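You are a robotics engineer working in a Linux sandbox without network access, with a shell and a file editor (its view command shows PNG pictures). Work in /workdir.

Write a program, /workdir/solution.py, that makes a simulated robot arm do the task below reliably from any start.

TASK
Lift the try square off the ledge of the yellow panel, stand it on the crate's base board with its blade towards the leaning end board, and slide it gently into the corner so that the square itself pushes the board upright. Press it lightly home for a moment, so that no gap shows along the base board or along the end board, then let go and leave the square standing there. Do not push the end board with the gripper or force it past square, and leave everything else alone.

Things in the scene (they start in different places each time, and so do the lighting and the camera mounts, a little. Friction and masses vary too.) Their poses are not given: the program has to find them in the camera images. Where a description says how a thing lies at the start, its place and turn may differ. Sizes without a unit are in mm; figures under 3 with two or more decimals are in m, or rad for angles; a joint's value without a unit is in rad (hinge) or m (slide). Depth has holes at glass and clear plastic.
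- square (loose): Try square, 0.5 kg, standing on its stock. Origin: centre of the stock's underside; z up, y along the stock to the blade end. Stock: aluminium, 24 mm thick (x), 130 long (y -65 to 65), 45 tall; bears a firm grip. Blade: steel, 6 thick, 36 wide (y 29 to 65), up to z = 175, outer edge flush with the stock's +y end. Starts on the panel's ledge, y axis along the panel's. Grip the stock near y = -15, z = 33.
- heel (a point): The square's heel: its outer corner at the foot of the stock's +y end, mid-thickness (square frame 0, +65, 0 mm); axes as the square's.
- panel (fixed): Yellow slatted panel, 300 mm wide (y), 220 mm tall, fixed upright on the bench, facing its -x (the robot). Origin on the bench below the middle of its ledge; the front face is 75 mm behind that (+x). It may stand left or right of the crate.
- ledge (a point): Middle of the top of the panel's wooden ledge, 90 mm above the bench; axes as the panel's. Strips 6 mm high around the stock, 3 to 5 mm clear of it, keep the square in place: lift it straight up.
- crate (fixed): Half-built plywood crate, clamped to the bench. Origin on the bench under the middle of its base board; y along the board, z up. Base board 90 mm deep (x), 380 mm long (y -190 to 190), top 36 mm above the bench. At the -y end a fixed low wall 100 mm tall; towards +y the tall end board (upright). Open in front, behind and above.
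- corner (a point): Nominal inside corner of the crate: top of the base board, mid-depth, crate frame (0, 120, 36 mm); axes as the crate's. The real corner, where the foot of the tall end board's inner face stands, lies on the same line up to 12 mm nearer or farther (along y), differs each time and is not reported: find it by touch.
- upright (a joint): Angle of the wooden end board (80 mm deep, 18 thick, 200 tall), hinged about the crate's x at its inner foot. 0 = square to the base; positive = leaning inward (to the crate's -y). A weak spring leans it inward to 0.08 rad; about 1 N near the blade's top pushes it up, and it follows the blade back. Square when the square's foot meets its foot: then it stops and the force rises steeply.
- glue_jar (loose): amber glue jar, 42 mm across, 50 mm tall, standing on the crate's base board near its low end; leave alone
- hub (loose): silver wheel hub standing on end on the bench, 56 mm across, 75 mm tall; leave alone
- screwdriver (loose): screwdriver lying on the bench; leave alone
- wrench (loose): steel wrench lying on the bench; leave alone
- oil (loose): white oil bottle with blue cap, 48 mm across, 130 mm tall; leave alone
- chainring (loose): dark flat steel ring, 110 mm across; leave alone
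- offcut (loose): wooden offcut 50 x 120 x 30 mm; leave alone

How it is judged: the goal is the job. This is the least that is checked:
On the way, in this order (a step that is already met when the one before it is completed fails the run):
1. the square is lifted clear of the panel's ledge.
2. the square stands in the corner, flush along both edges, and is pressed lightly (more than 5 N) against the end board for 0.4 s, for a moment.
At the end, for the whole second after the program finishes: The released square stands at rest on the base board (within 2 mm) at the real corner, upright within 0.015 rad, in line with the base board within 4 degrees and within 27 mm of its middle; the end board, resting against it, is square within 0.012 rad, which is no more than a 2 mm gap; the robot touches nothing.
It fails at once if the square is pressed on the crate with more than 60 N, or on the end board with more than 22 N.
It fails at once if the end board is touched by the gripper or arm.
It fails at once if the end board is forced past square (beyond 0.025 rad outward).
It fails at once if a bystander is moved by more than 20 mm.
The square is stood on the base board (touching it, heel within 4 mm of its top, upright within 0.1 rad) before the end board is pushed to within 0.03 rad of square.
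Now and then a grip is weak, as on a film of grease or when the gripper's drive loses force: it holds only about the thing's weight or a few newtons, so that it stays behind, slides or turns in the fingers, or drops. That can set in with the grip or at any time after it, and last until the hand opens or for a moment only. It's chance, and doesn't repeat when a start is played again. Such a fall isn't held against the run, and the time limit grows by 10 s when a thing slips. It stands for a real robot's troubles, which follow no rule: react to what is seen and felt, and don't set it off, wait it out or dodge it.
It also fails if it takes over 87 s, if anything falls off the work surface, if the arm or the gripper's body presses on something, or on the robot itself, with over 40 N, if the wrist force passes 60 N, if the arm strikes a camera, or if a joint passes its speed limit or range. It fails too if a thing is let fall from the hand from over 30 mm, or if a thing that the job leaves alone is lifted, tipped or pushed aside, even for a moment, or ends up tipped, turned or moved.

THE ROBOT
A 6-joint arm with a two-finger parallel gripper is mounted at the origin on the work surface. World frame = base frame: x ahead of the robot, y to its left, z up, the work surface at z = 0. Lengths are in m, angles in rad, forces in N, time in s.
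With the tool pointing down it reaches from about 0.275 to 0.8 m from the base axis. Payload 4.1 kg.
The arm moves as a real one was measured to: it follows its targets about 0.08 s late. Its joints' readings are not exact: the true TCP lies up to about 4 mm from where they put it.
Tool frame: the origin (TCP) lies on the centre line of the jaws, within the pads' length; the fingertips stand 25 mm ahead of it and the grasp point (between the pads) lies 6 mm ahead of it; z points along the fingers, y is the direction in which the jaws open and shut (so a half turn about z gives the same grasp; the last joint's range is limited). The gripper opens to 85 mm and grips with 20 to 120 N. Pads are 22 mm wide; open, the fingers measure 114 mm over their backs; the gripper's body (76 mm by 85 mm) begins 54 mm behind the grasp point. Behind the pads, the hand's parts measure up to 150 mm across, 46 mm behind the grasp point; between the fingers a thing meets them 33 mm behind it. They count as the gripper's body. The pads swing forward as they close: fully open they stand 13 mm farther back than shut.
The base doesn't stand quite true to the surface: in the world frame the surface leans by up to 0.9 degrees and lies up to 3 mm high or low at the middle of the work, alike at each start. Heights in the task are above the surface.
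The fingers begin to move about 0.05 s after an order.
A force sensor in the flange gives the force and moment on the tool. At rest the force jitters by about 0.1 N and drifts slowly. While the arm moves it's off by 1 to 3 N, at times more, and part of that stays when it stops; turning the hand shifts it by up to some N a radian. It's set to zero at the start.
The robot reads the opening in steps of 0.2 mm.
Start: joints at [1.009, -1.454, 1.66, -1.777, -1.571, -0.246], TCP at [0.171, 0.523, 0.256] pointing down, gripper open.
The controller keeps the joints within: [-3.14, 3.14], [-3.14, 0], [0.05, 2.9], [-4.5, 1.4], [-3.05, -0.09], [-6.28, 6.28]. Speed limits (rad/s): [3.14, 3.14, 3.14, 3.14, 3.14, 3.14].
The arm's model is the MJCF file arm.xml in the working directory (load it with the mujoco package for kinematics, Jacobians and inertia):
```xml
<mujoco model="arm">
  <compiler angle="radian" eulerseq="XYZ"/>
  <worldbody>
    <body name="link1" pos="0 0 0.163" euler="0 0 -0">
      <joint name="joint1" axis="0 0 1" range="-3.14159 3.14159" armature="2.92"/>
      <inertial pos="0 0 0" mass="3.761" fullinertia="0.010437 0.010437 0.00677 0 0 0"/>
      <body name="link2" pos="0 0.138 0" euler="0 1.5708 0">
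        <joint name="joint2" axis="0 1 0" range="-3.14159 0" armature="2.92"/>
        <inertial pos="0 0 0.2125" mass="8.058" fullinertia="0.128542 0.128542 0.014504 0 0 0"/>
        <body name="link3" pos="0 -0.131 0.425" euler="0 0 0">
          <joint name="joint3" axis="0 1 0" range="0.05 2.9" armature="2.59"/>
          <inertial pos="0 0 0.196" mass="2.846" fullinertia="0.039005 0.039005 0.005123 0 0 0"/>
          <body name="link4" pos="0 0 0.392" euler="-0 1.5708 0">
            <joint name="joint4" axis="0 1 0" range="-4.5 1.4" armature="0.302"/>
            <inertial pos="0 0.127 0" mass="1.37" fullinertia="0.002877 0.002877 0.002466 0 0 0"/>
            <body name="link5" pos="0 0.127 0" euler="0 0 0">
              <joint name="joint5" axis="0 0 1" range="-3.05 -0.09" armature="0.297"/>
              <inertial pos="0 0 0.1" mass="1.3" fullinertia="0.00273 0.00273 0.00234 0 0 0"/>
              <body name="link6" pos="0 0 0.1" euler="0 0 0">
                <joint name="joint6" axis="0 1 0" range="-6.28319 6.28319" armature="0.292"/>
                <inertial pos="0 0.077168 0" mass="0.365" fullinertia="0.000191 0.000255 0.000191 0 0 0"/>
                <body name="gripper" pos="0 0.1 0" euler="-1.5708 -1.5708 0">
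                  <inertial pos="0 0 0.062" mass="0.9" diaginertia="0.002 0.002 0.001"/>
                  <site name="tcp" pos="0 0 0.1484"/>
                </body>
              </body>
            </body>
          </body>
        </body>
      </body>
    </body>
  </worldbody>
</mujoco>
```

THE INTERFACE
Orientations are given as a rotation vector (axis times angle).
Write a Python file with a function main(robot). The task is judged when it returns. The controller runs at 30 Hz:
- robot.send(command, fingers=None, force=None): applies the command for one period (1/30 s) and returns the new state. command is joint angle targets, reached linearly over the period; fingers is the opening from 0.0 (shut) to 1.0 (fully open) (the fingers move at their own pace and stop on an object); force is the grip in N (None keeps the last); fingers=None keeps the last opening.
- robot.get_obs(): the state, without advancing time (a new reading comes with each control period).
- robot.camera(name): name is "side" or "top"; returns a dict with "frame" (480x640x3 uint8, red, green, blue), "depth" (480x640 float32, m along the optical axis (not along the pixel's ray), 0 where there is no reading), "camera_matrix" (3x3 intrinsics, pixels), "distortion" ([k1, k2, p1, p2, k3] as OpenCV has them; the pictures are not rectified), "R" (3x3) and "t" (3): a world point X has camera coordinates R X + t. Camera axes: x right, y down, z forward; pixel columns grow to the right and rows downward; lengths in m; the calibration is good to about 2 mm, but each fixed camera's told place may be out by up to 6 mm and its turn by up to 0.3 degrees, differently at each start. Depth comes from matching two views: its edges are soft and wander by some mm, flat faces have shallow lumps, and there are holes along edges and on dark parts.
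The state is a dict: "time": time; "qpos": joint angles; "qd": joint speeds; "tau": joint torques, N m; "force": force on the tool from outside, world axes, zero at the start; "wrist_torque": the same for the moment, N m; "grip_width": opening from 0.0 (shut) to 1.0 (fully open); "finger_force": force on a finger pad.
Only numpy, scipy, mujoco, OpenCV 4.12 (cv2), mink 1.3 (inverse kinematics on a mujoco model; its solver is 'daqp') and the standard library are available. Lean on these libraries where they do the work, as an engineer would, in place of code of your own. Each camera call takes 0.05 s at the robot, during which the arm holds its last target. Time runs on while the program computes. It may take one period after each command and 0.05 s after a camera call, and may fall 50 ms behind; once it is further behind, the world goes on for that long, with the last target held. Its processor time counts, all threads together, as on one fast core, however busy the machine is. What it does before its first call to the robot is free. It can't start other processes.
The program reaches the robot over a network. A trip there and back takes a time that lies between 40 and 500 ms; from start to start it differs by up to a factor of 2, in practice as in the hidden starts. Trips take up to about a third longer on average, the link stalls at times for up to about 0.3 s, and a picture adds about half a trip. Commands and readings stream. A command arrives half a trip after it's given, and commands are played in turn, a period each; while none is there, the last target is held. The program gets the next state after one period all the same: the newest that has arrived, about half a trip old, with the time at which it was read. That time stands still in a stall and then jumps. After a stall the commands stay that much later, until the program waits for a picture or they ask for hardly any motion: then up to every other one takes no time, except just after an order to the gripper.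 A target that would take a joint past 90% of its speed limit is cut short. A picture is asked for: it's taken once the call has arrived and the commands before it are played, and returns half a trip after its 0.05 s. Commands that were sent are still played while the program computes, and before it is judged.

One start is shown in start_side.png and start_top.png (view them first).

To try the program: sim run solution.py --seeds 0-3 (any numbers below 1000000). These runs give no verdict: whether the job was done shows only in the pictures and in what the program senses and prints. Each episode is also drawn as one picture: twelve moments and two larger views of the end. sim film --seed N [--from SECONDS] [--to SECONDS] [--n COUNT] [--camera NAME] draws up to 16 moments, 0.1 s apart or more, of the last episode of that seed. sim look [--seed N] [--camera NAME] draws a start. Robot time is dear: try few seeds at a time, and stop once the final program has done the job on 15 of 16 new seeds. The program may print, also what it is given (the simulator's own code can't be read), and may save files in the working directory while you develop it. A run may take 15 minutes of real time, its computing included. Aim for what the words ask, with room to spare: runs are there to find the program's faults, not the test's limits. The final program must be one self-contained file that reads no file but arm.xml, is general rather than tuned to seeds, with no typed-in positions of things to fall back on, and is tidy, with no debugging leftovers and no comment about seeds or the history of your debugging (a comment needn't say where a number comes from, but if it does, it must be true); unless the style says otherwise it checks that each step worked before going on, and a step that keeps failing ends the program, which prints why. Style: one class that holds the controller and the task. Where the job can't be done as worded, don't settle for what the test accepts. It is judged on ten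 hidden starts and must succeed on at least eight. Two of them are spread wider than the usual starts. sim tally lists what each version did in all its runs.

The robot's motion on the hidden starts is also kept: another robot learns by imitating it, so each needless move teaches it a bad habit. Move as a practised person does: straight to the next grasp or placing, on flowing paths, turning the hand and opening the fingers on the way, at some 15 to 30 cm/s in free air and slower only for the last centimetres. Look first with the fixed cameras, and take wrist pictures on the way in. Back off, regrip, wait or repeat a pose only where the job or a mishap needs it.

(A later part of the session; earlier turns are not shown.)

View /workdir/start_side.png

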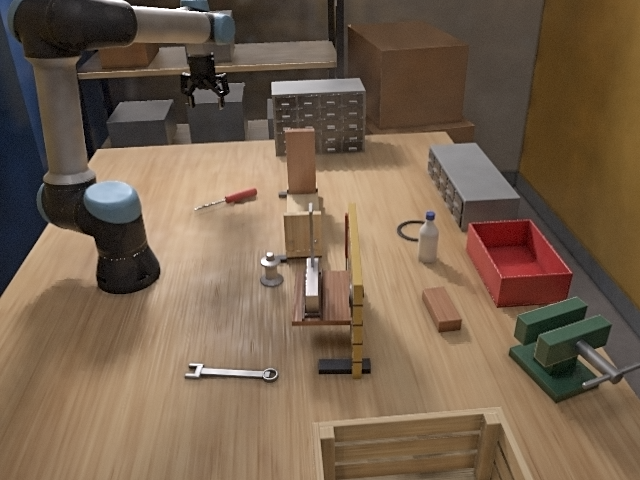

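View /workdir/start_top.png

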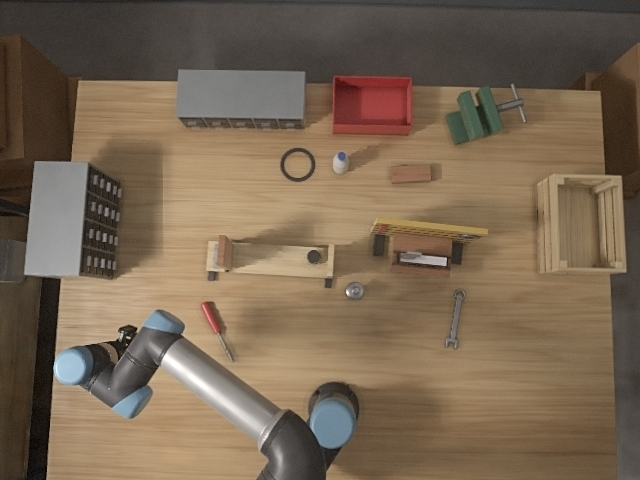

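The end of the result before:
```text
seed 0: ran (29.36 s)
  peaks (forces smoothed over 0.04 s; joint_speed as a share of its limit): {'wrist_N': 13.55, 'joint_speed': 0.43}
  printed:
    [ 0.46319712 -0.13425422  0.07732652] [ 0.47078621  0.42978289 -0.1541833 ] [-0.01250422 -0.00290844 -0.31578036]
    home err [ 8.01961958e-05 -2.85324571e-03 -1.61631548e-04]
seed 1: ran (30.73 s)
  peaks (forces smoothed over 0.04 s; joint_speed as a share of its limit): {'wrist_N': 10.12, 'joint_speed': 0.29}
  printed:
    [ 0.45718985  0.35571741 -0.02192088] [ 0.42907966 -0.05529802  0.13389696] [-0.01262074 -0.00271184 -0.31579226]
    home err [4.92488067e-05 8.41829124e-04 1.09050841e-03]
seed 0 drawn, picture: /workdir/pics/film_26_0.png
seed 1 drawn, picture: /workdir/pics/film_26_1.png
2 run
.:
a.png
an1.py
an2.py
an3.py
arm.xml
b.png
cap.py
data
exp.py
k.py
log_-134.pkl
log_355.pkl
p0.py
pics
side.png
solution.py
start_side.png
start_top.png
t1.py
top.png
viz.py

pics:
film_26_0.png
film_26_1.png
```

```bash
cd /workdir; python -c "import matplotlib" ; cat > pl.py <<'E'
import pickle,sys,numpy as np,cv2
from scipy.spatial.transform import Rotation
def panel(t,ys,names,ph,W=1700,H=230,lim=None):
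    im=np.full((H,W,3),255,np.uint8);lo,hi=lim or (min(y.min() for y in ys),max(y.max() for y in ys));hi+=1e-9
    U=lambda x:(50+(x-t[0])/(t[-1]-t[0])*(W-60));V=lambda y:H-12-(np.clip(y,lo,hi)-lo)/(hi-lo)*(H-24)
    st=10**np.floor(np.log10((hi-lo)/2));st*=1 if (hi-lo)/st<8 else 2
    for g in np.arange(np.ceil(lo/st)*st,hi,st):
        cv2.line(im,(50,int(V(g))),(W,int(V(g))),(225,225,225));cv2.putText(im,'%.3g'%round(g,6),(2,int(V(g))+4),0,.4,(0,0,0))
    for g in np.arange(np.ceil(t[0]),t[-1]): cv2.putText(im,'%d'%g,(int(U(g))-4,H-1),0,.35,(0,0,0))
    for i in np.nonzero(np.diff(ph))[0]:
        cv2.line(im,(int(U(t[i])),0),(int(U(t[i])),H),(190,190,190));cv2.putText(im,'%d'%ph[i+1],(int(U(t[i]))+2,22),0,.4,(120,0,120))
    for k,y in enumerate(ys): cv2.polylines(im,[np.c_[U(t),V(y)].astype(np.int32)],False,[(0,0,255),(0,150,0),(255,0,0)][k],1,cv2.LINE_AA)
    cv2.putText(im,names,(60,10),0,.45,(0,0,0));return im
def plot(f,out,t0=0,t1=1e9):
    d=pickle.load(open(f,'rb'));L=d['log'];L=L[(L[:,0]>=t0)&(L[:,0]<=t1)];t=L[:,0];ph=L[:,1]
    C=Rotation.from_rotvec([0,0,-d['co'][2]]);r=lambda a:list(C.apply(a).T)
    pos=C.apply(L[:,5:8]-np.r_[d['co'][:2],.036])-[0,-.084,.034]
    ims=[panel(t,r(L[:,8:11]),'force',ph,H=320),panel(t,r(L[:,11:14]),'moment',ph),panel(t,r((L[:,2:5]-L[:,5:8])*1e3),'cmd-at mm',ph,lim=(-2,2)),
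         panel(t,list(pos.T*1e3),'pos',ph,lim=(-35,10)),panel(t,[L[:,14]*1e3,L[:,15]],'width, finger',ph,H=170),panel(t,[t-t[0]-np.arange(len(t))/30],'time drift',ph,H=110)]
    cv2.imwrite(out,np.vstack(ims))
if __name__=='__main__': plot(sys.argv[1],sys.argv[2],*map(float,sys.argv[3:]))
E
python pl.py log_-134.pkl a.png; python pl.py log_355.pkl b.png
```

View /workdir/a.png

View /workdir/b.png

View /workdir/pics/film_26_0.png

```text
Traceback (most recent call last):
  File "<string>", line 1, in <module>
    import matplotlib
ModuleNotFoundError: No module named 'matplotlib'
```

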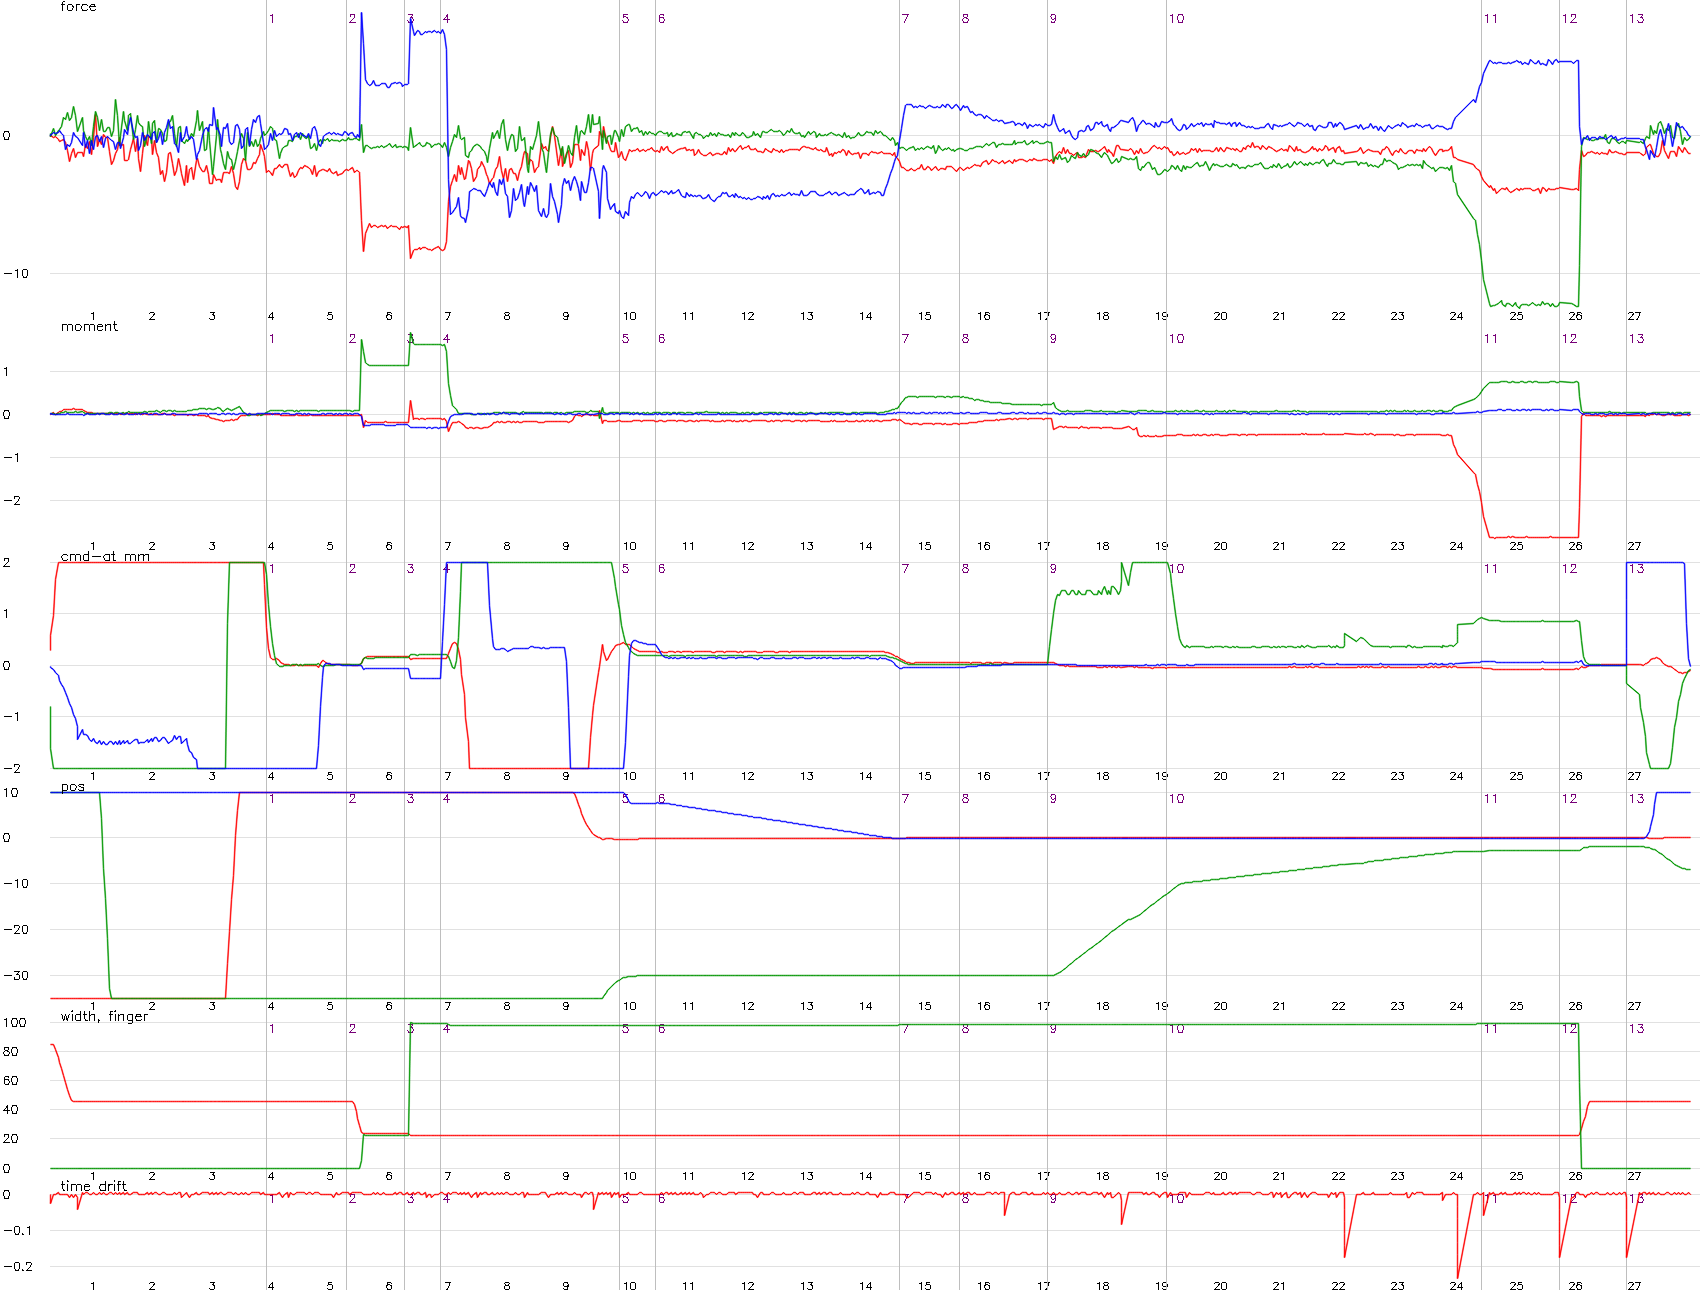

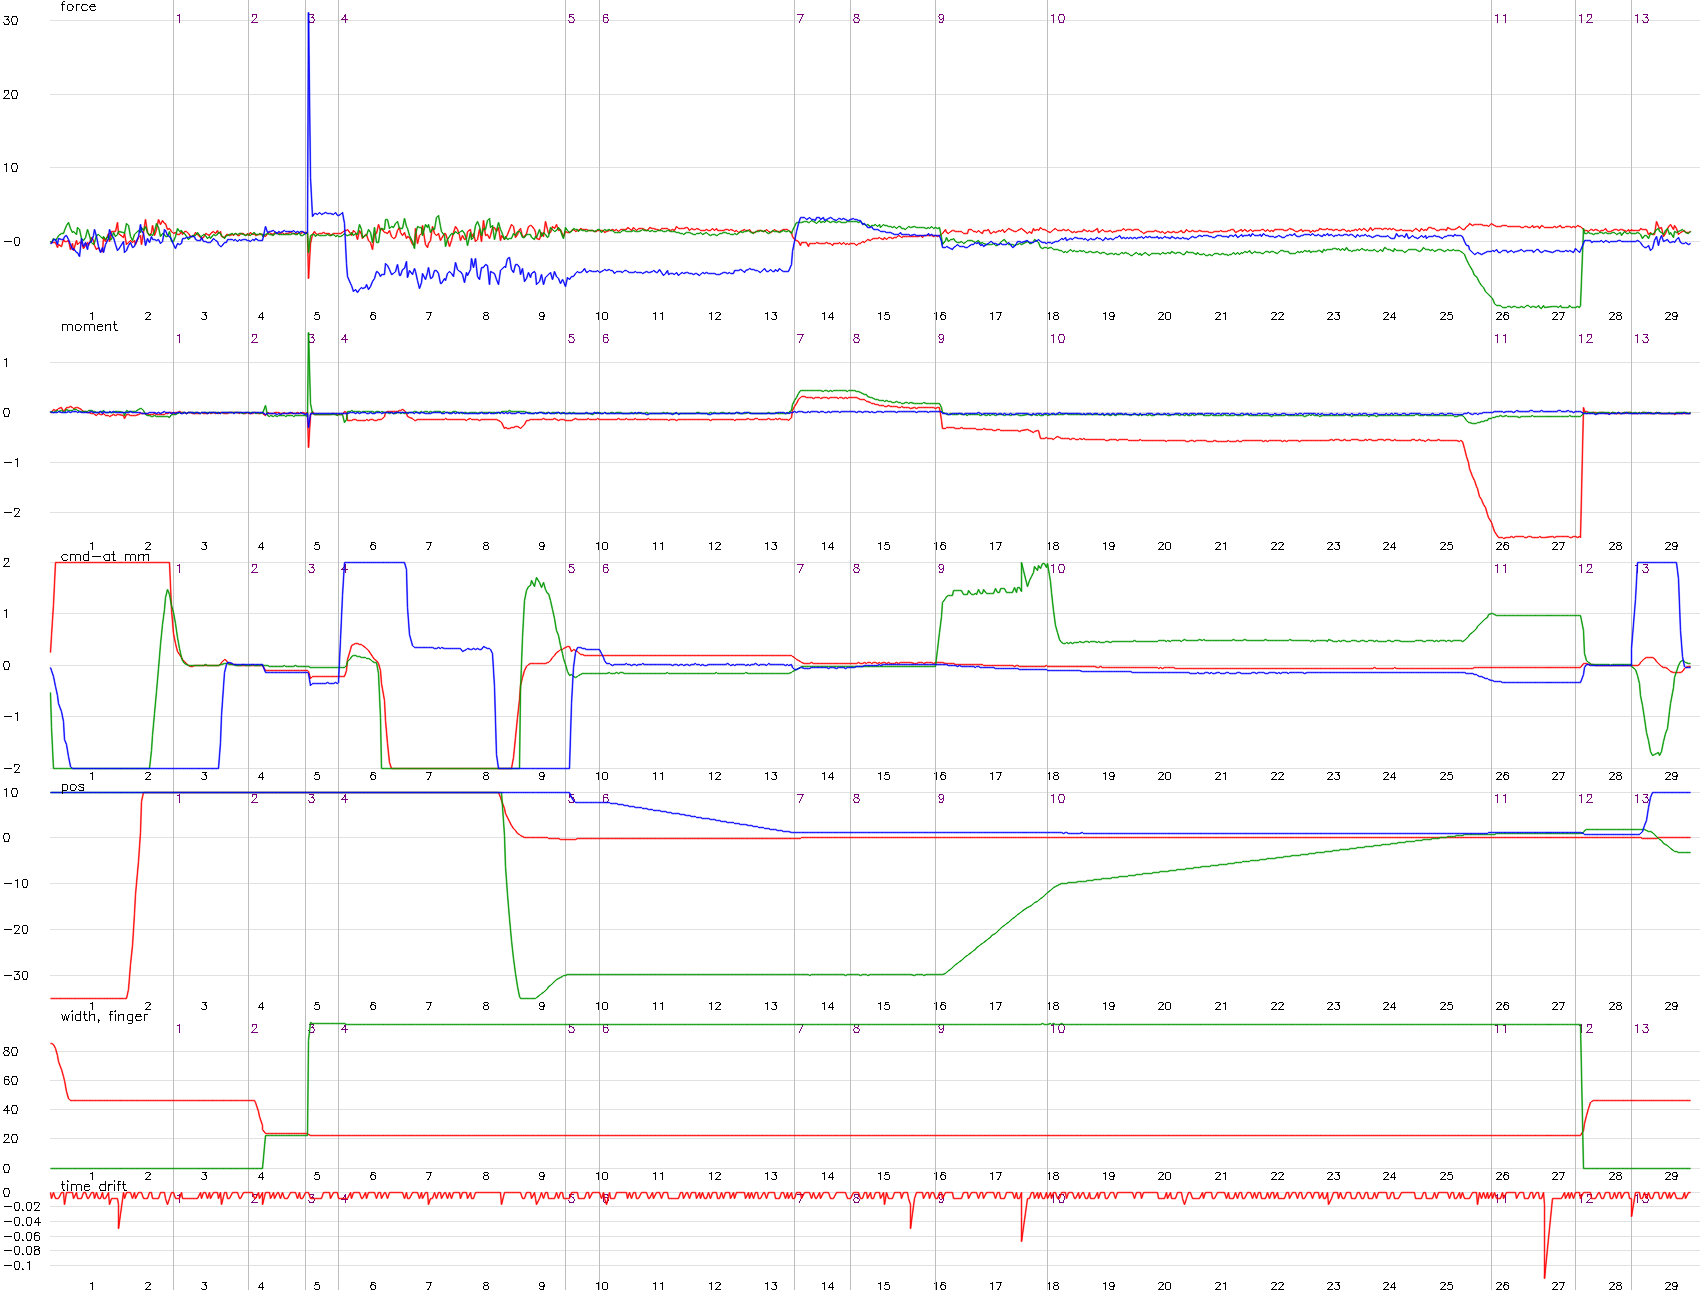

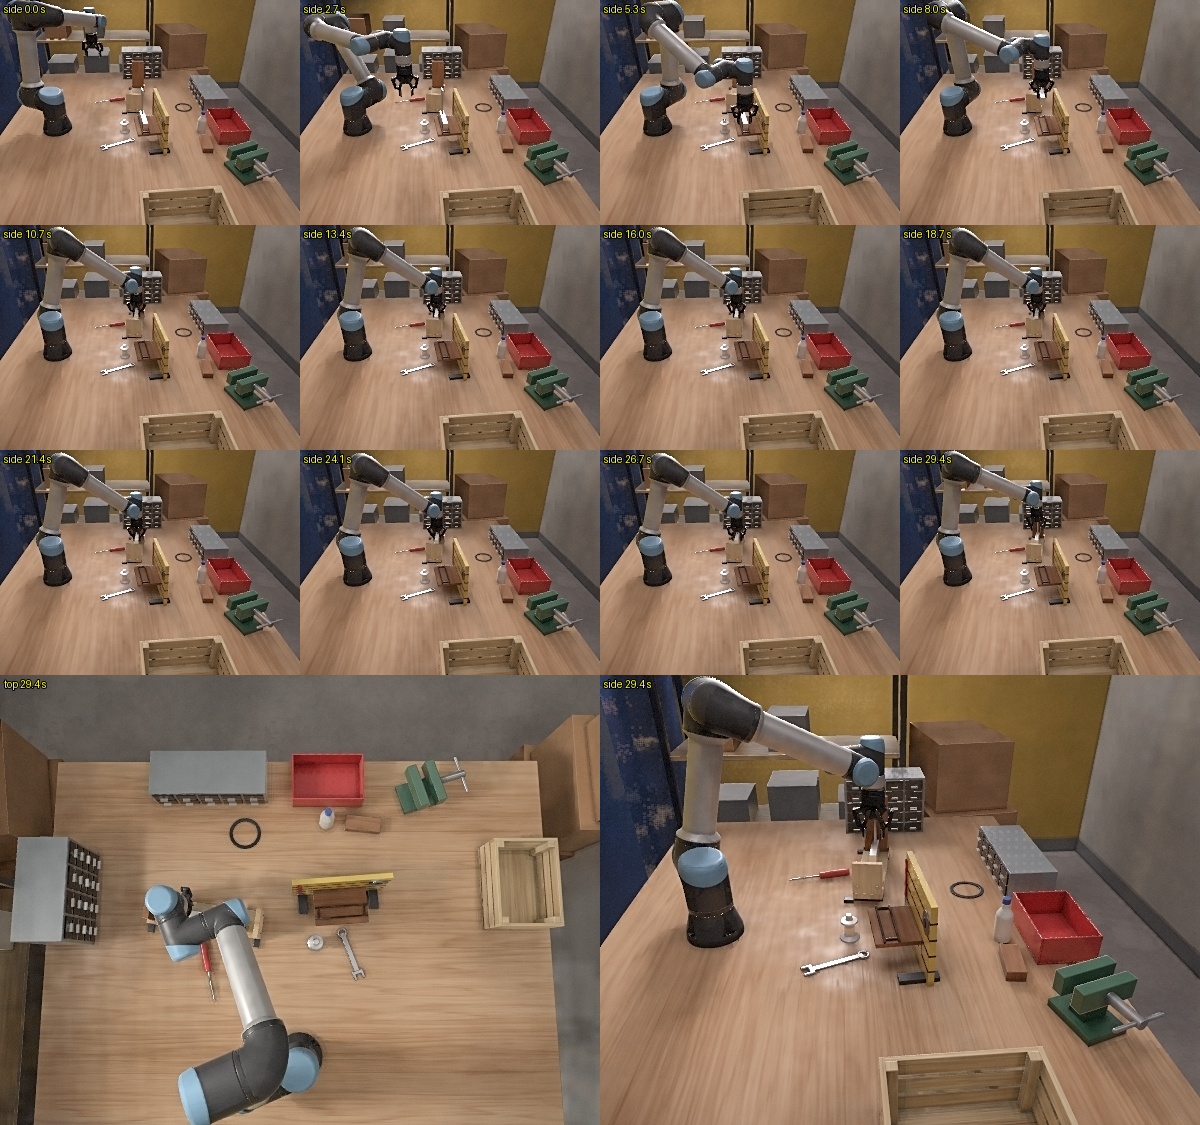

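```bash
cd /workdir; mkdir -p logs; rm log_*.pkl; cp solution.py base.py; cat > exp.py <<'E'
import pickle, numpy as np
exec(open('base.py').read())
class L(SquareFitter):
    log=[];ph=0;extra=[]
    def sense(s):
        super().sense()
        if hasattr(s,'point'): s.log.append(np.r_[s.obs['time'],s.ph,s.point,s.at,s.force,s.moment,s.width,s.obs['finger_force'],s.at_turn.as_rotvec(),s.obs['qpos'],s.obs['qd']])
def main(robot):
    s=L(robot);pics=[]
    try:
        s.look()
        T=Rotation.from_rotvec(s.square[2]*Z);g=np.r_[s.square[:2],LEDGE_TOP]+T.apply(GRASP)
        s.follow([g+T.apply([-.16,-.012,.10]),g+T.apply([0,-.005,.085]),g],T,fingers=.046,rounding=(.15,.05))
        s.ph=2;s.hold(.2);s.hold(.4,fingers=0,force=20);s.ph=3
        for f in np.linspace(20,100,8): s.command(s.point,T,0,f)
        s.ph=4
        C=Rotation.from_rotvec(s.corner[2]*Z);home=np.r_[s.corner[:2],BASE_TOP]+C.apply(GRASP-.065*Y);y=C.apply(Y)
        d=home-.03*y
        H=(.265 if g[1]>d[1] else .165)+GRASP[2]
        s.follow([np.r_[g[:2],H],np.r_[(d-.01*y)[:2],H],d+.07*Z-.01*y],C,turning=(.15,.8),speed=.25)
        s.ph=5;s.hold(1.5)
        L_=np.array(s.log);m=L_[:,1]>=4
        print('sq %d'%(s.square[1]*1e3),'F',s.force.round(1),'M',s.moment.round(3),'w',L_[m,14].min(),L_[m,14].max(),'ff',L_[m,15].min().round(),'Mmax',abs(L_[m,11]).max().round(2), 'grip F',(L_[L_[:,1]==3][-1,8:11]-L_[L_[:,1]==2][3,8:11]).round(1))
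        pics=[robot.camera('top'),robot.camera('side')]
    finally:
        pickle.dump(dict(log=np.array(s.log),sq=s.square,co=s.corner,pics=pics,mounts=s.mounts),open('logs/a%d.pkl'%int(s.square[1]*1e3),'wb'))
E
sim run exp.py --seeds 2-13 | grep -v -e drawn -e printed
```

```text
seed 2: ran (11.07 s)
  peaks (forces smoothed over 0.04 s; joint_speed as a share of its limit): {'wrist_N': 6.05, 'joint_speed': 0.32}
    sq -132 F [ 0.1  0.1 -4.7] M [-0.158  0.017  0.005] w 0.022451346604215456 0.023105269320843093 ff 54.0 Mmax 0.32 grip F [-0.4  0.5  2.3]
seed 3: ran (10.66 s)
  peaks (forces smoothed over 0.04 s; joint_speed as a share of its limit): {'wrist_N': 8.52, 'joint_speed': 0.31}
    sq 152 F [-0.5  0.1 -5.8] M [-0.18   0.008  0.001] w 0.022451346604215456 0.022669320843091336 ff 87.0 Mmax 0.36 grip F [-0.2  0.3  3.5]
seed 4: ran (11.08 s)
  peaks (forces smoothed over 0.04 s; joint_speed as a share of its limit): {'wrist_N': 5.96, 'joint_speed': 0.42}
    sq -151 F [ 0.8 -0.2 -4.5] M [-0.174 -0.004 -0.002] w 0.022451346604215456 0.022887295081967213 ff 65.0 Mmax 0.36 grip F [-0.2  0.3  0.7]
seed 5: ran (10.42 s)
  peaks (forces smoothed over 0.04 s; joint_speed as a share of its limit): {'wrist_N': 5.7, 'joint_speed': 0.23}
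    sq 372 F [-0.4 -0.5 -4.5] M [-0.169  0.034  0.007] w 0.022451346604215456 0.022451346604215456 ff 98.0 Mmax 0.35 grip F [ 0.2 -0.5  1.7]
seed 6: ran (11.33 s)
  peaks (forces smoothed over 0.04 s; joint_speed as a share of its limit): {'wrist_N': 13.42, 'joint_speed': 0.31}
    sq -228 F [-1.2  0.4 -5. ] M [-0.172  0.015 -0.002] w 0.022451346604215456 0.022887295081967213 ff 65.0 Mmax 0.7 grip F [-8.4  2.5  5.4]
seed 7: ran (10.27 s)
  peaks (forces smoothed over 0.04 s; joint_speed as a share of its limit): {'wrist_N': 6.75, 'joint_speed': 0.3}
    sq 360 F [-0.4  0.6 -5.2] M [-0.166  0.03   0.001] w 0.022451346604215456 0.022669320843091336 ff 87.0 Mmax 0.36 grip F [ 0.5 -0.   2.8]
seed 8: ran (11.57 s)
  peaks (forces smoothed over 0.04 s; joint_speed as a share of its limit): {'wrist_N': 5.2, 'joint_speed': 0.38}
    sq -266 F [ 1.9 -0.3 -3.9] M [-0.147 -0.029  0.025] w 0.022451346604215456 0.023105269320843093 ff 54.0 Mmax 0.31 grip F [-0.9 -0.   3.6]
seed 9: ran (10.65 s)
  peaks (forces smoothed over 0.04 s; joint_speed as a share of its limit): {'wrist_N': 5.19, 'joint_speed': 0.32}
    sq 174 F [-0.   1.  -4.1] M [-0.15  -0.018 -0.015] w 0.022451346604215456 0.022669320843091336 ff 87.0 Mmax 0.32 grip F [-0.1  0.3  1.6]
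seed 10: ran (11.97 s)
  peaks (forces smoothed over 0.04 s; joint_speed as a share of its limit): {'wrist_N': 11.36, 'joint_speed': 0.37}
    sq -360 F [-0.4 -0.4 -4.2] M [-0.149  0.007 -0.014] w 0.022669320843091336 0.02332324355971897 ff 43.0 Mmax 0.46 grip F [-7.6  1.5  4.2]
seed 11: ran (11.03 s)
  peaks (forces smoothed over 0.04 s; joint_speed as a share of its limit): {'wrist_N': 11.84, 'joint_speed': 0.36}
    sq -169 F [ 0.5 -0.6  0.6] M [-0.014  0.014 -0.004] w 0.0 0.023977166276346606 ff 0.0 Mmax 2.61 grip F [-6.   0.6  2.3]
seed 12: ran (10.3 s)
  peaks (forces smoothed over 0.04 s; joint_speed as a share of its limit): {'wrist_N': 7.17, 'joint_speed': 0.24}
    sq 370 F [-0.2 -0.4 -5.1] M [-0.165  0.022  0.007] w 0.022015398126463703 0.022887295081967213 ff 64.0 Mmax 0.39 grip F [ 0.3 -0.3  2.8]
seed 13: ran (10.45 s)
  peaks (forces smoothed over 0.04 s; joint_speed as a share of its limit): {'wrist_N': 8.72, 'joint_speed': 0.25}
    sq 276 F [ 0.4 -0.5 -4.6] M [-0.189  0.005  0.009] w 0.022451346604215456 0.022669320843091336 ff 87.0 Mmax 0.35 grip F [ 0.1 -0.5  2.2]
12 run
```

```bash
cd /workdir; python pl.py logs/a-169.pkl a.png 4; python pl.py logs/a370.pkl b.png 2.5; sim film --seed 11 --from 5 --to 9 --n 16
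```

View /workdir/a.png

View /workdir/b.png

```text
picture: /workdir/pics/part_0_11.png
```

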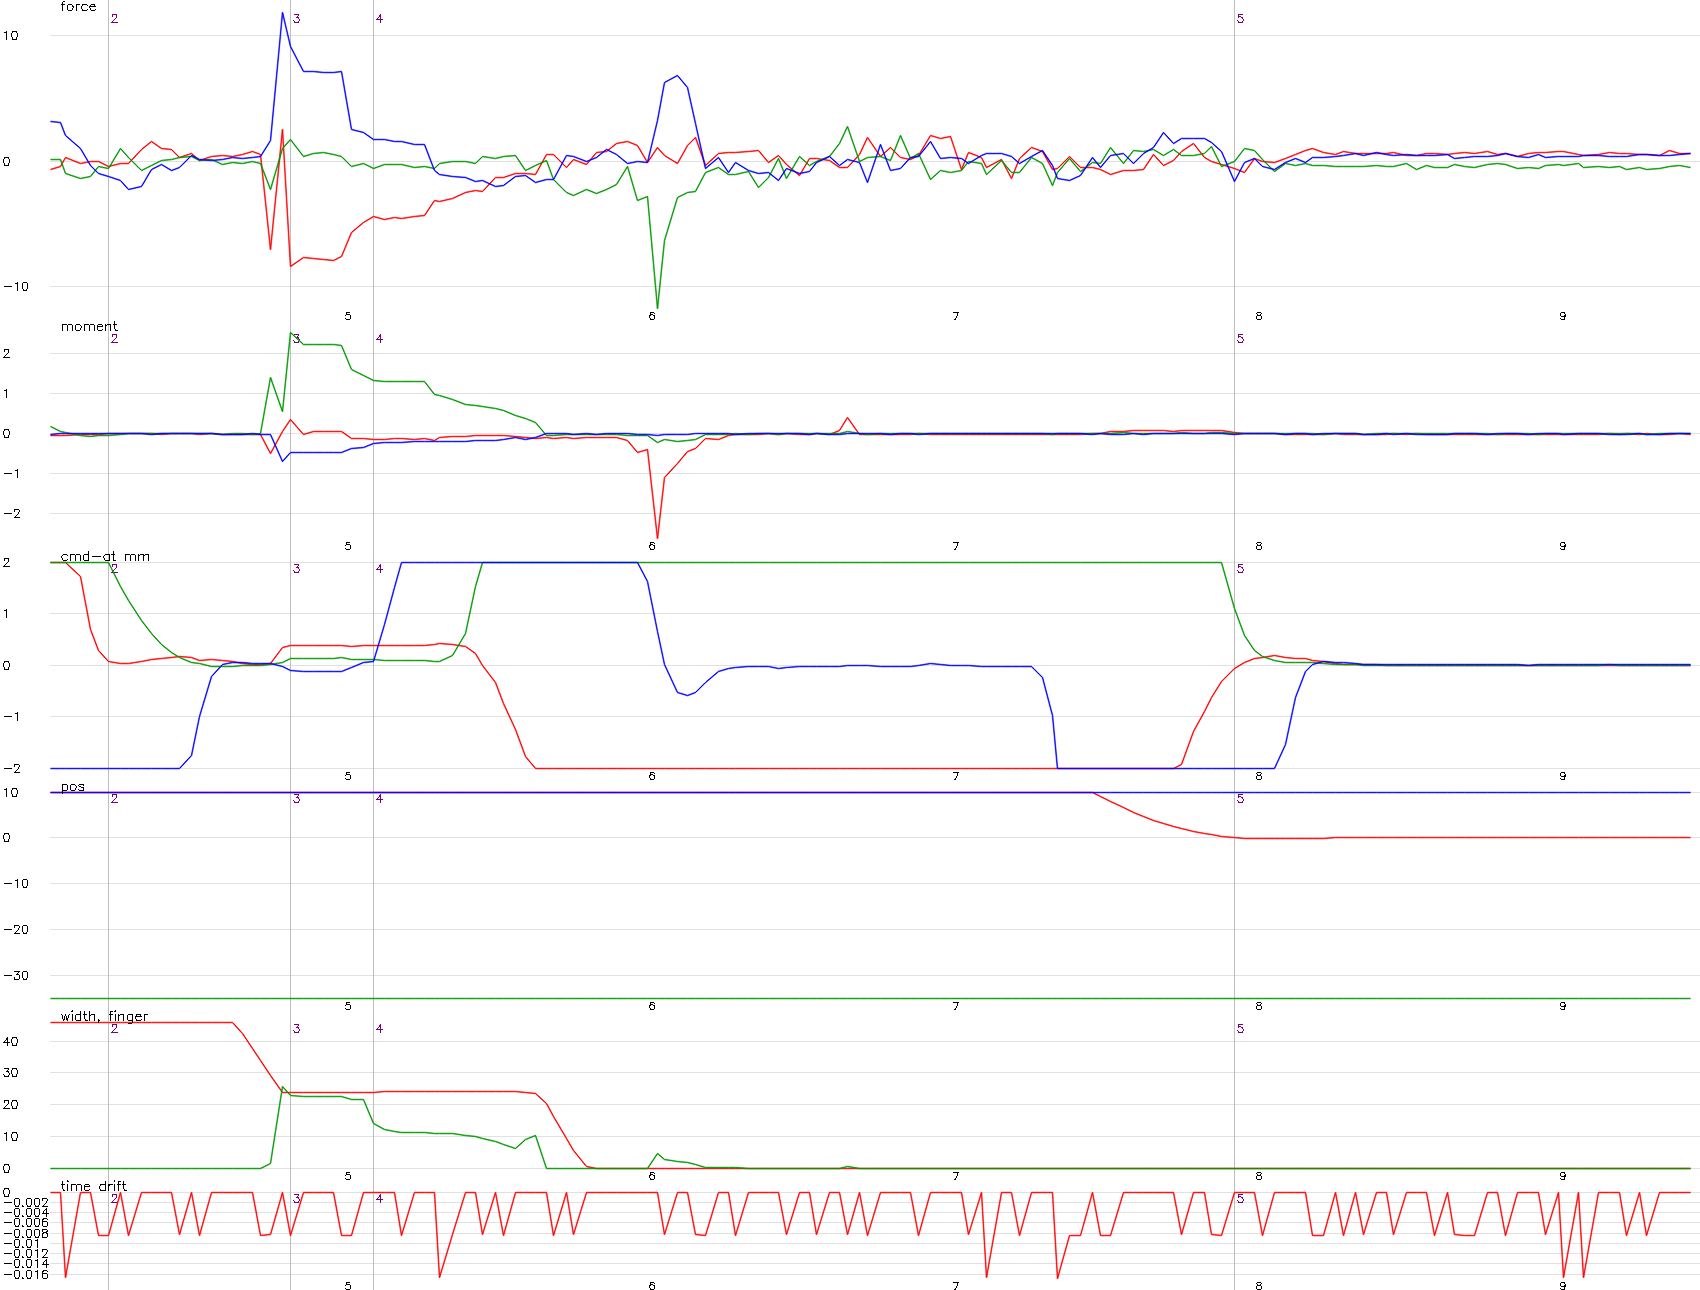

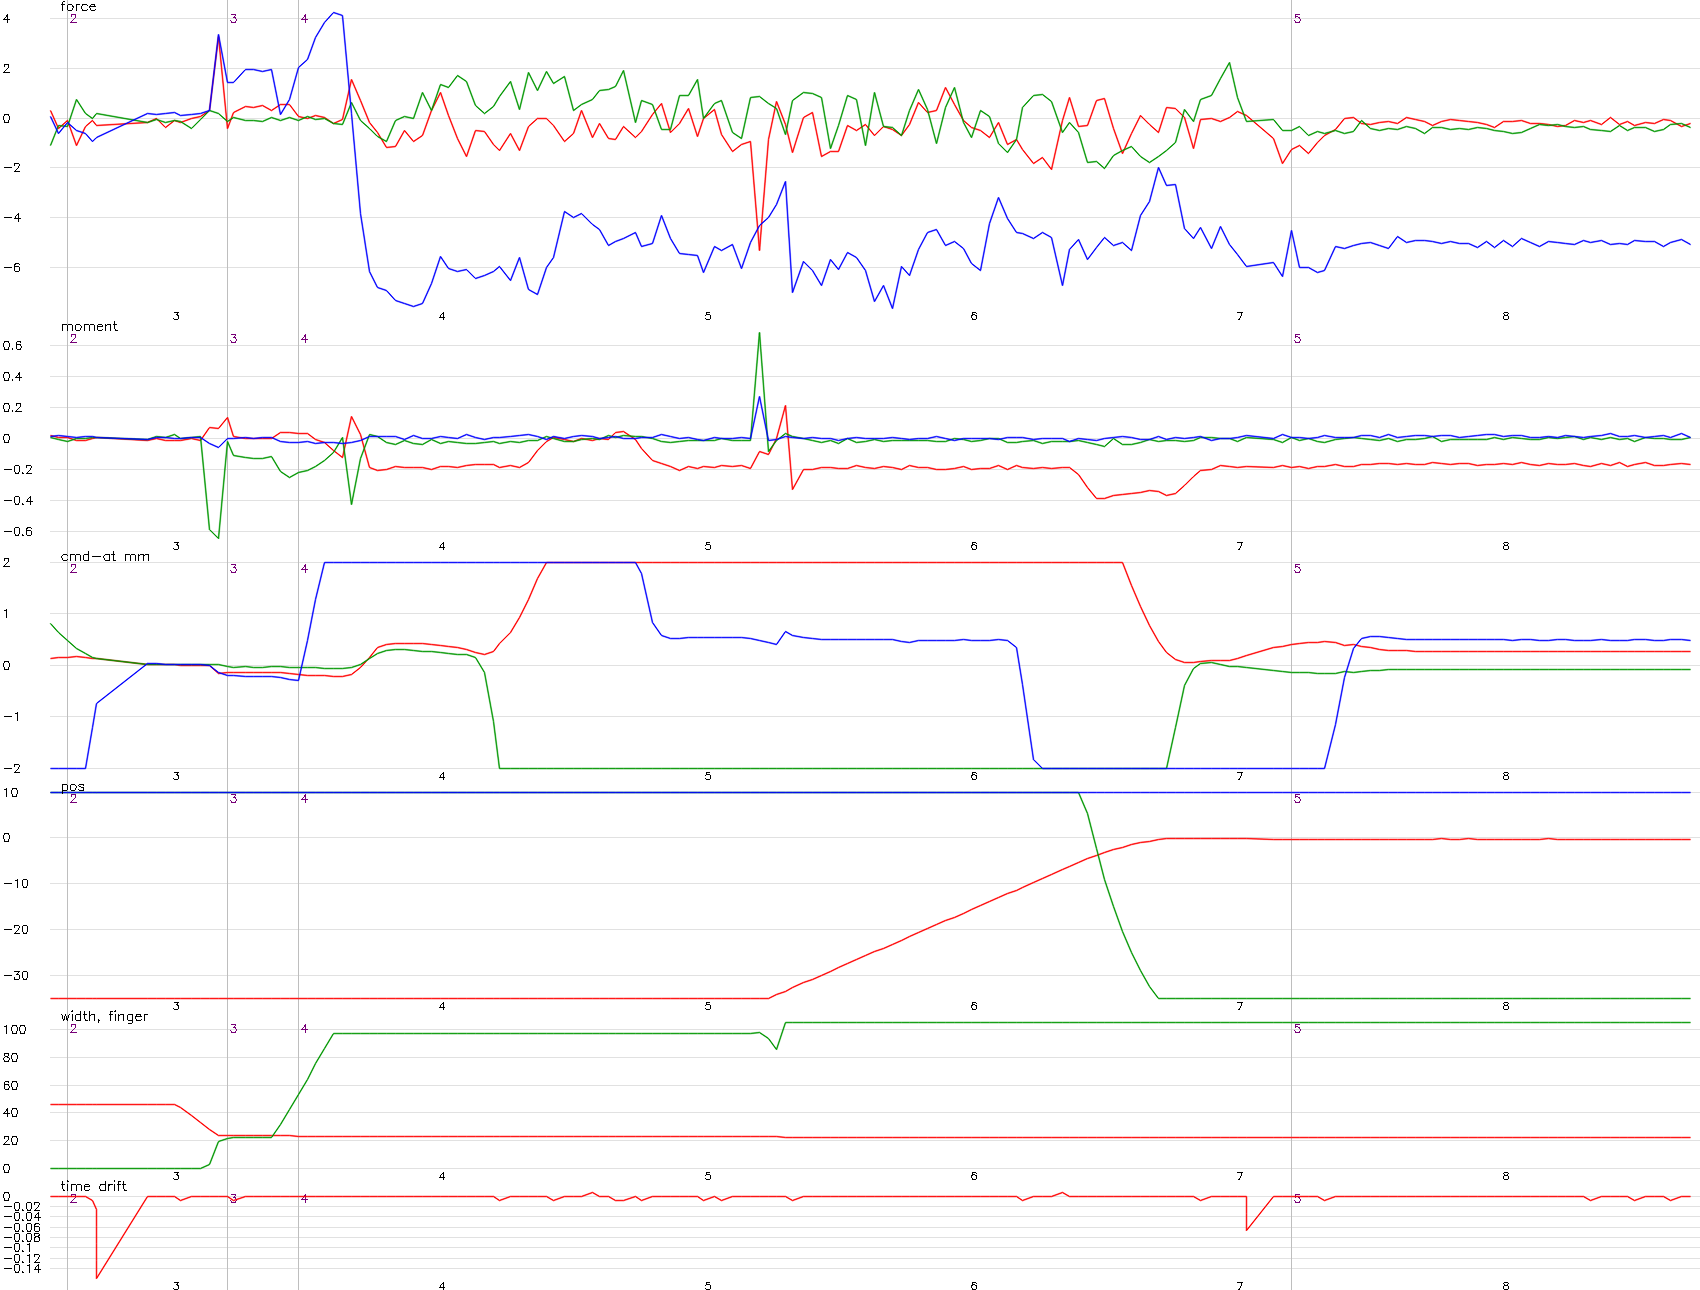

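View /workdir/pics/part_0_11.png

```bash
cd /workdir; python - <<'E'
import pickle,cv2,numpy as np
ims=[]
for k in (370,360,-169):
    d=pickle.load(open(f'logs/a{k}.pkl','rb'))
    ims.append(np.hstack([cv2.resize(d['pics'][0]['frame'][140:340,160:520,::-1],None,fx=2.5,fy=2.5,interpolation=cv2.INTER_CUBIC),cv2.resize(d['pics'][1]['frame'][110:310,200:440,::-1],None,fx=2.5,fy=2.5,interpolation=cv2.INTER_CUBIC)]))
cv2.imwrite('a.png',np.vstack(ims))
E
```

View /workdir/a.png

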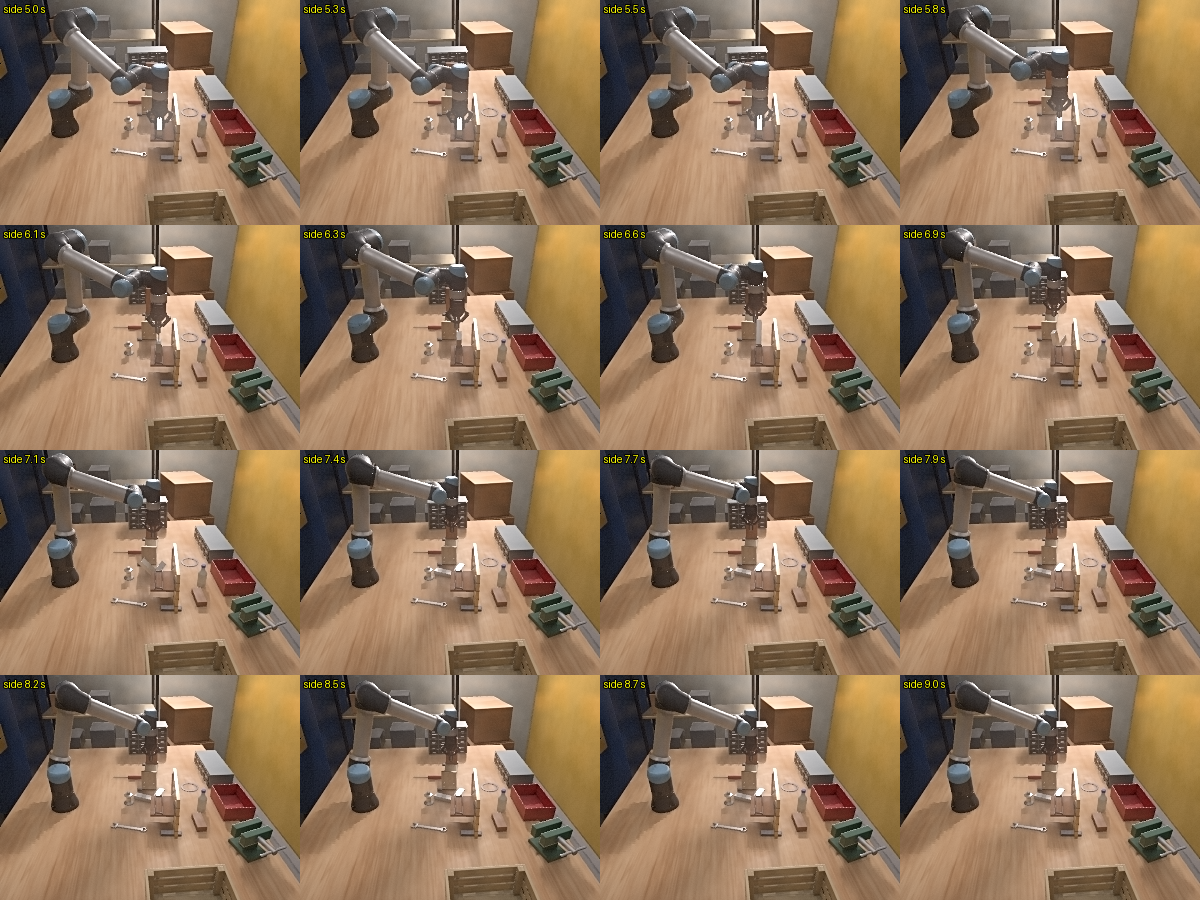

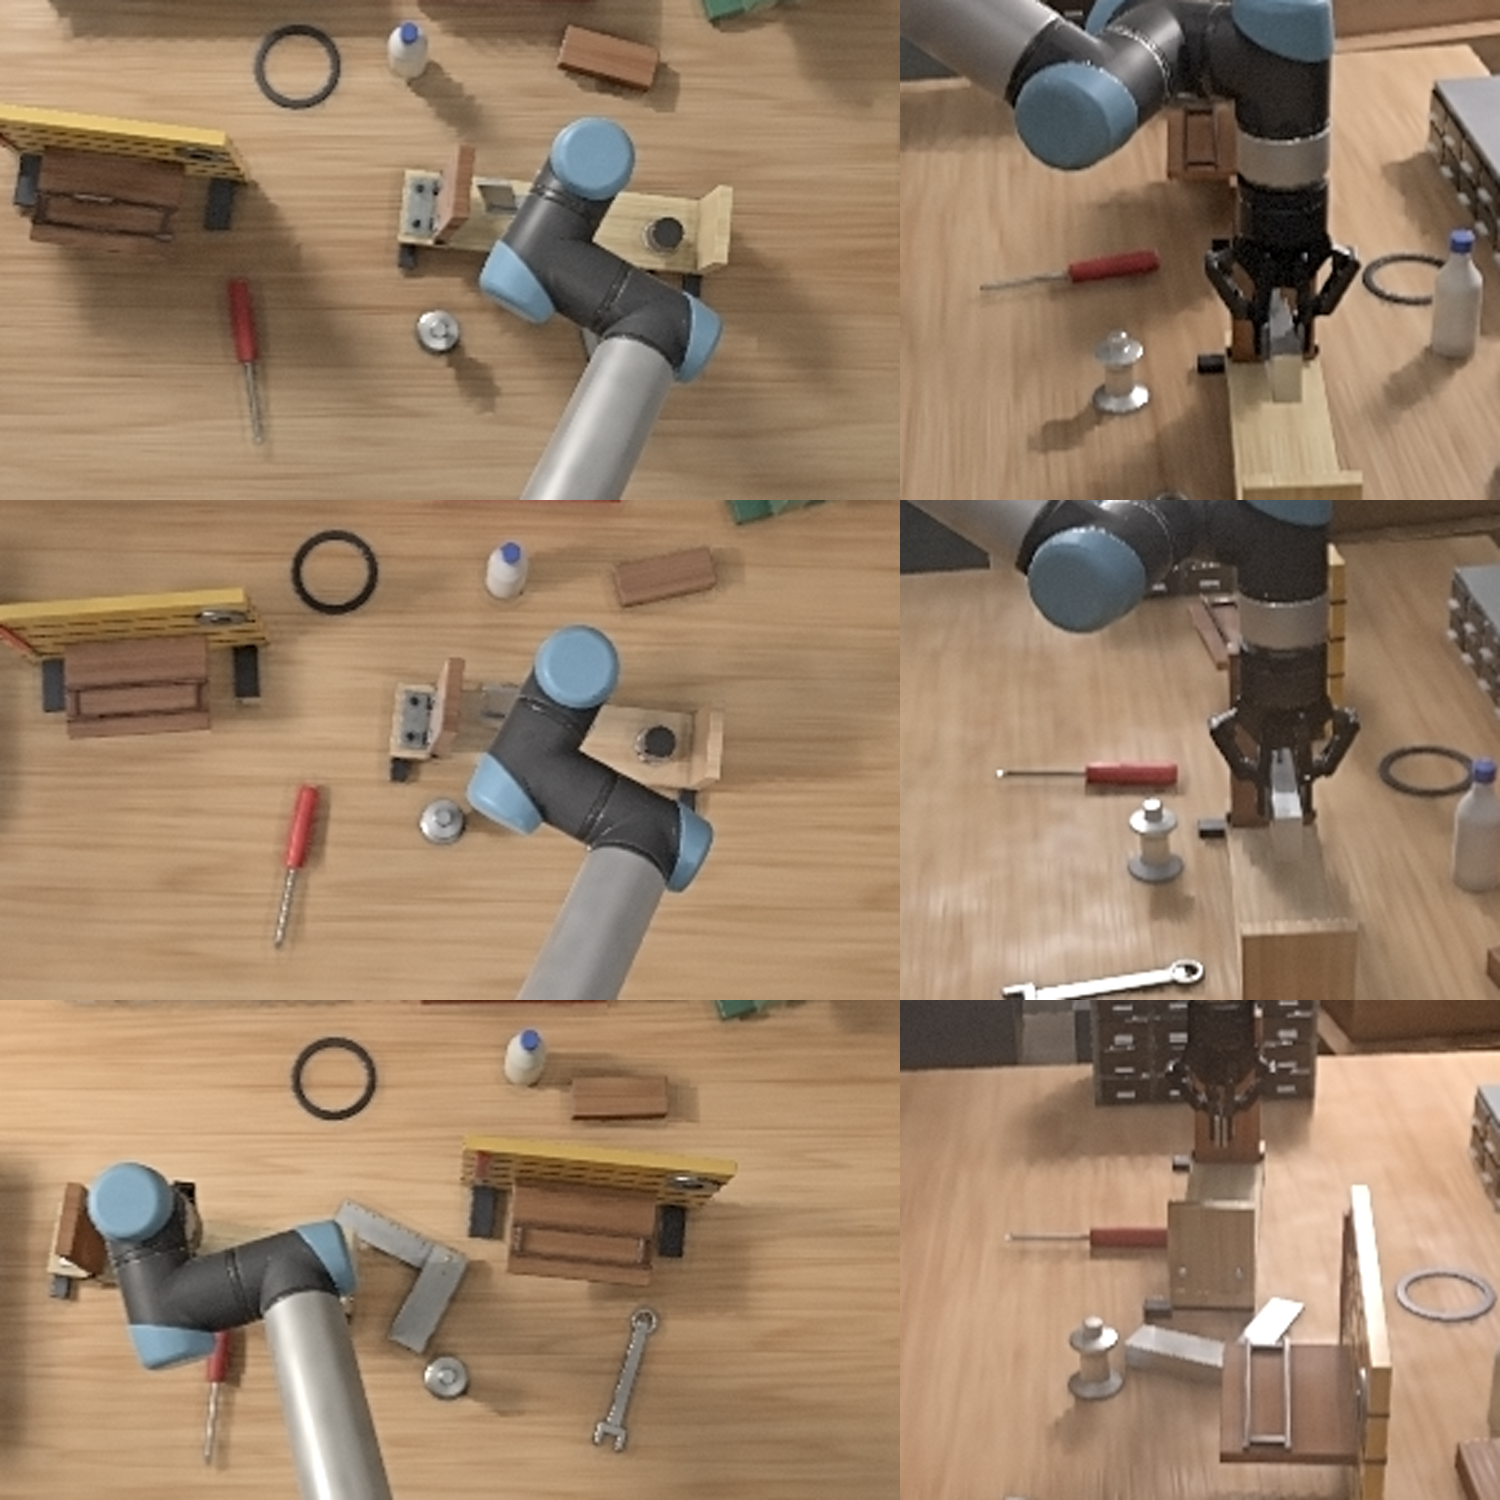

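```bash
cd /workdir; cat > exp2.py <<'E'
import numpy as np
exec(open('base.py').read())
def main(robot):
    s=SquareFitter(robot);s.look()
    T=Rotation.from_rotvec(s.square[2]*Z);g=np.r_[s.square[:2],LEDGE_TOP]+T.apply(GRASP);x=T.apply(X)
    s.follow([g+T.apply([-.16,-.012,.10]),g+T.apply([0,-.005,.085]),g],T,fingers=.046,rounding=(.15,.05))
    s.hold(.3);m0=s.moment.copy();s.hold(.4,fingers=0,force=20)
    for f in np.linspace(20,70,5): s.command(s.point,T,0,f)
    s.follow([g+.0025*Z-.001*x],T);s.hold(.2);r=[]
    for sg in (-1,1):
        while sg*(s.moment-m0)@T.apply(Y)<.5 and sg*(s.point-g)@x<.012: s.command(s.point+sg*.006*DT*x,T)
        r.append((s.at-g)@x*1e3)
        for k in range(5): s.command(s.point-sg*.0006*x,T)
        s.hold(.15)
    print(s.square.round(3),np.round(r,1),'centre %.1f'%np.mean(r))
E
sim run exp2.py --seeds 0-2 | grep centre; sim run exp2.py --seeds 5-10 | grep centre
cat > an4.py <<'E'
import pickle,glob,numpy as np,mujoco
from scipy.spatial.transform import Rotation
np.set_printoptions(precision=3,suppress=True,linewidth=200)
m=mujoco.MjModel.from_xml_path('arm.xml');d=mujoco.MjData(m)
for f in sorted(glob.glob('logs/a*.pkl')):
    L=pickle.load(open(f,'rb'))['log'];L=L[L[:,1]>=4];L=L[np.r_[True,np.diff(L[:,0])>1e-6]];L=L[L[:,0]>L[0,0]+.55]
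    v=[]
    for r in L:
        d.qpos[:]=r[19:25];mujoco.mj_forward(m,d);J=np.zeros((3,6));mujoco.mj_jacSite(m,d,J,None,0);v.append(J@r[25:31])
    R=Rotation.from_rotvec(L[:,16:19]).inv()
    a=R.apply(np.gradient(np.array(v),L[:,0],axis=0));M=R.apply(L[:,11:14])
    A=np.c_[np.ones(len(L)),a[:,1],a[:,2]];w=np.linalg.lstsq(A,M[:,0],rcond=None)[0];r=M[:,0]-A@w
    print(f,w,'rms %.3f max %.3f'%(r.std(),abs(r).max()),'jump',abs(np.diff(M,axis=0)).max(0),'ff',np.ptp(L[:,15]).round(1),'amax',abs(a).max(0).round(1))
E
python an4.py
```

```text
    [ 0.463 -0.134  0.077] [-3.7 -0.3] centre -2.0
    [ 0.457  0.356 -0.022] [-1.   4.8] centre 1.9
    [ 0.539 -0.132 -0.138] [-3.8  0.6] centre -1.6
    [ 0.54   0.372 -0.134] [-3.3  2.4] centre -0.4
    [ 0.615 -0.229 -0.06 ] [-6.6 -0.6] centre -3.6
    [0.555 0.361 0.093] [-3.4  1.1] centre -1.1
    [ 0.512 -0.266 -0.042] [-3.3  1.5] centre -0.9
    [0.589 0.174 0.115] [-3.3  2.8] centre -0.2
    [ 0.577 -0.361  0.099] [-6.3 -1.2] centre -3.8
logs/a-132.pkl [-0.164 -0.301 -0.015] rms 0.009 max 0.022 jump [0.065 0.026 0.031] ff 0.0 amax [0.1 0.6 0.6]
logs/a-151.pkl [-0.175 -0.294 -0.008] rms 0.012 max 0.029 jump [0.06  0.028 0.019] ff 0.0 amax [0.1 0.7 0.6]
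logs/a-169.pkl [-0.056 -0.455  0.177] rms 0.256 max 2.311 jump [2.213 0.124 0.024] ff 4.6 amax [0.1 0.7 0.6]
logs/a-228.pkl [-0.175 -0.3   -0.015] rms 0.009 max 0.029 jump [0.069 0.031 0.034] ff 0.0 amax [0.1 0.6 0.6]
logs/a-266.pkl [-0.148 -0.256 -0.016] rms 0.007 max 0.020 jump [0.061 0.034 0.027] ff 0.0 amax [0.1 0.6 0.6]
logs/a-360.pkl [-0.14  -0.255 -0.019] rms 0.009 max 0.032 jump [0.072 0.049 0.034] ff 0.1 amax [0.1 0.7 0.7]
logs/a152.pkl [-0.18  -0.298 -0.024] rms 0.008 max 0.022 jump [0.09  0.096 0.024] ff 0.1 amax [0.2 0.7 1.5]
logs/a174.pkl [-0.147 -0.279 -0.023] rms 0.009 max 0.024 jump [0.064 0.031 0.029] ff 0.0 amax [0.1 0.6 0.7]
logs/a276.pkl [-0.164 -0.288 -0.028] rms 0.013 max 0.060 jump [0.17  0.059 0.024] ff 0.1 amax [0.2 0.7 2.1]
logs/a360.pkl [-0.163 -0.301 -0.031] rms 0.010 max 0.038 jump [0.087 0.031 0.031] ff 0.0 amax [0.1 0.7 0.7]
logs/a370.pkl [-0.174 -0.303 -0.005] rms 0.042 max 0.387 jump [0.54  0.77  0.285] ff 19.7 amax [0.1 0.7 0.7]
logs/a372.pkl [-0.174 -0.294 -0.03 ] rms 0.016 max 0.045 jump [0.094 0.06  0.032] ff 0.1 amax [0.  0.7 0.7]
```

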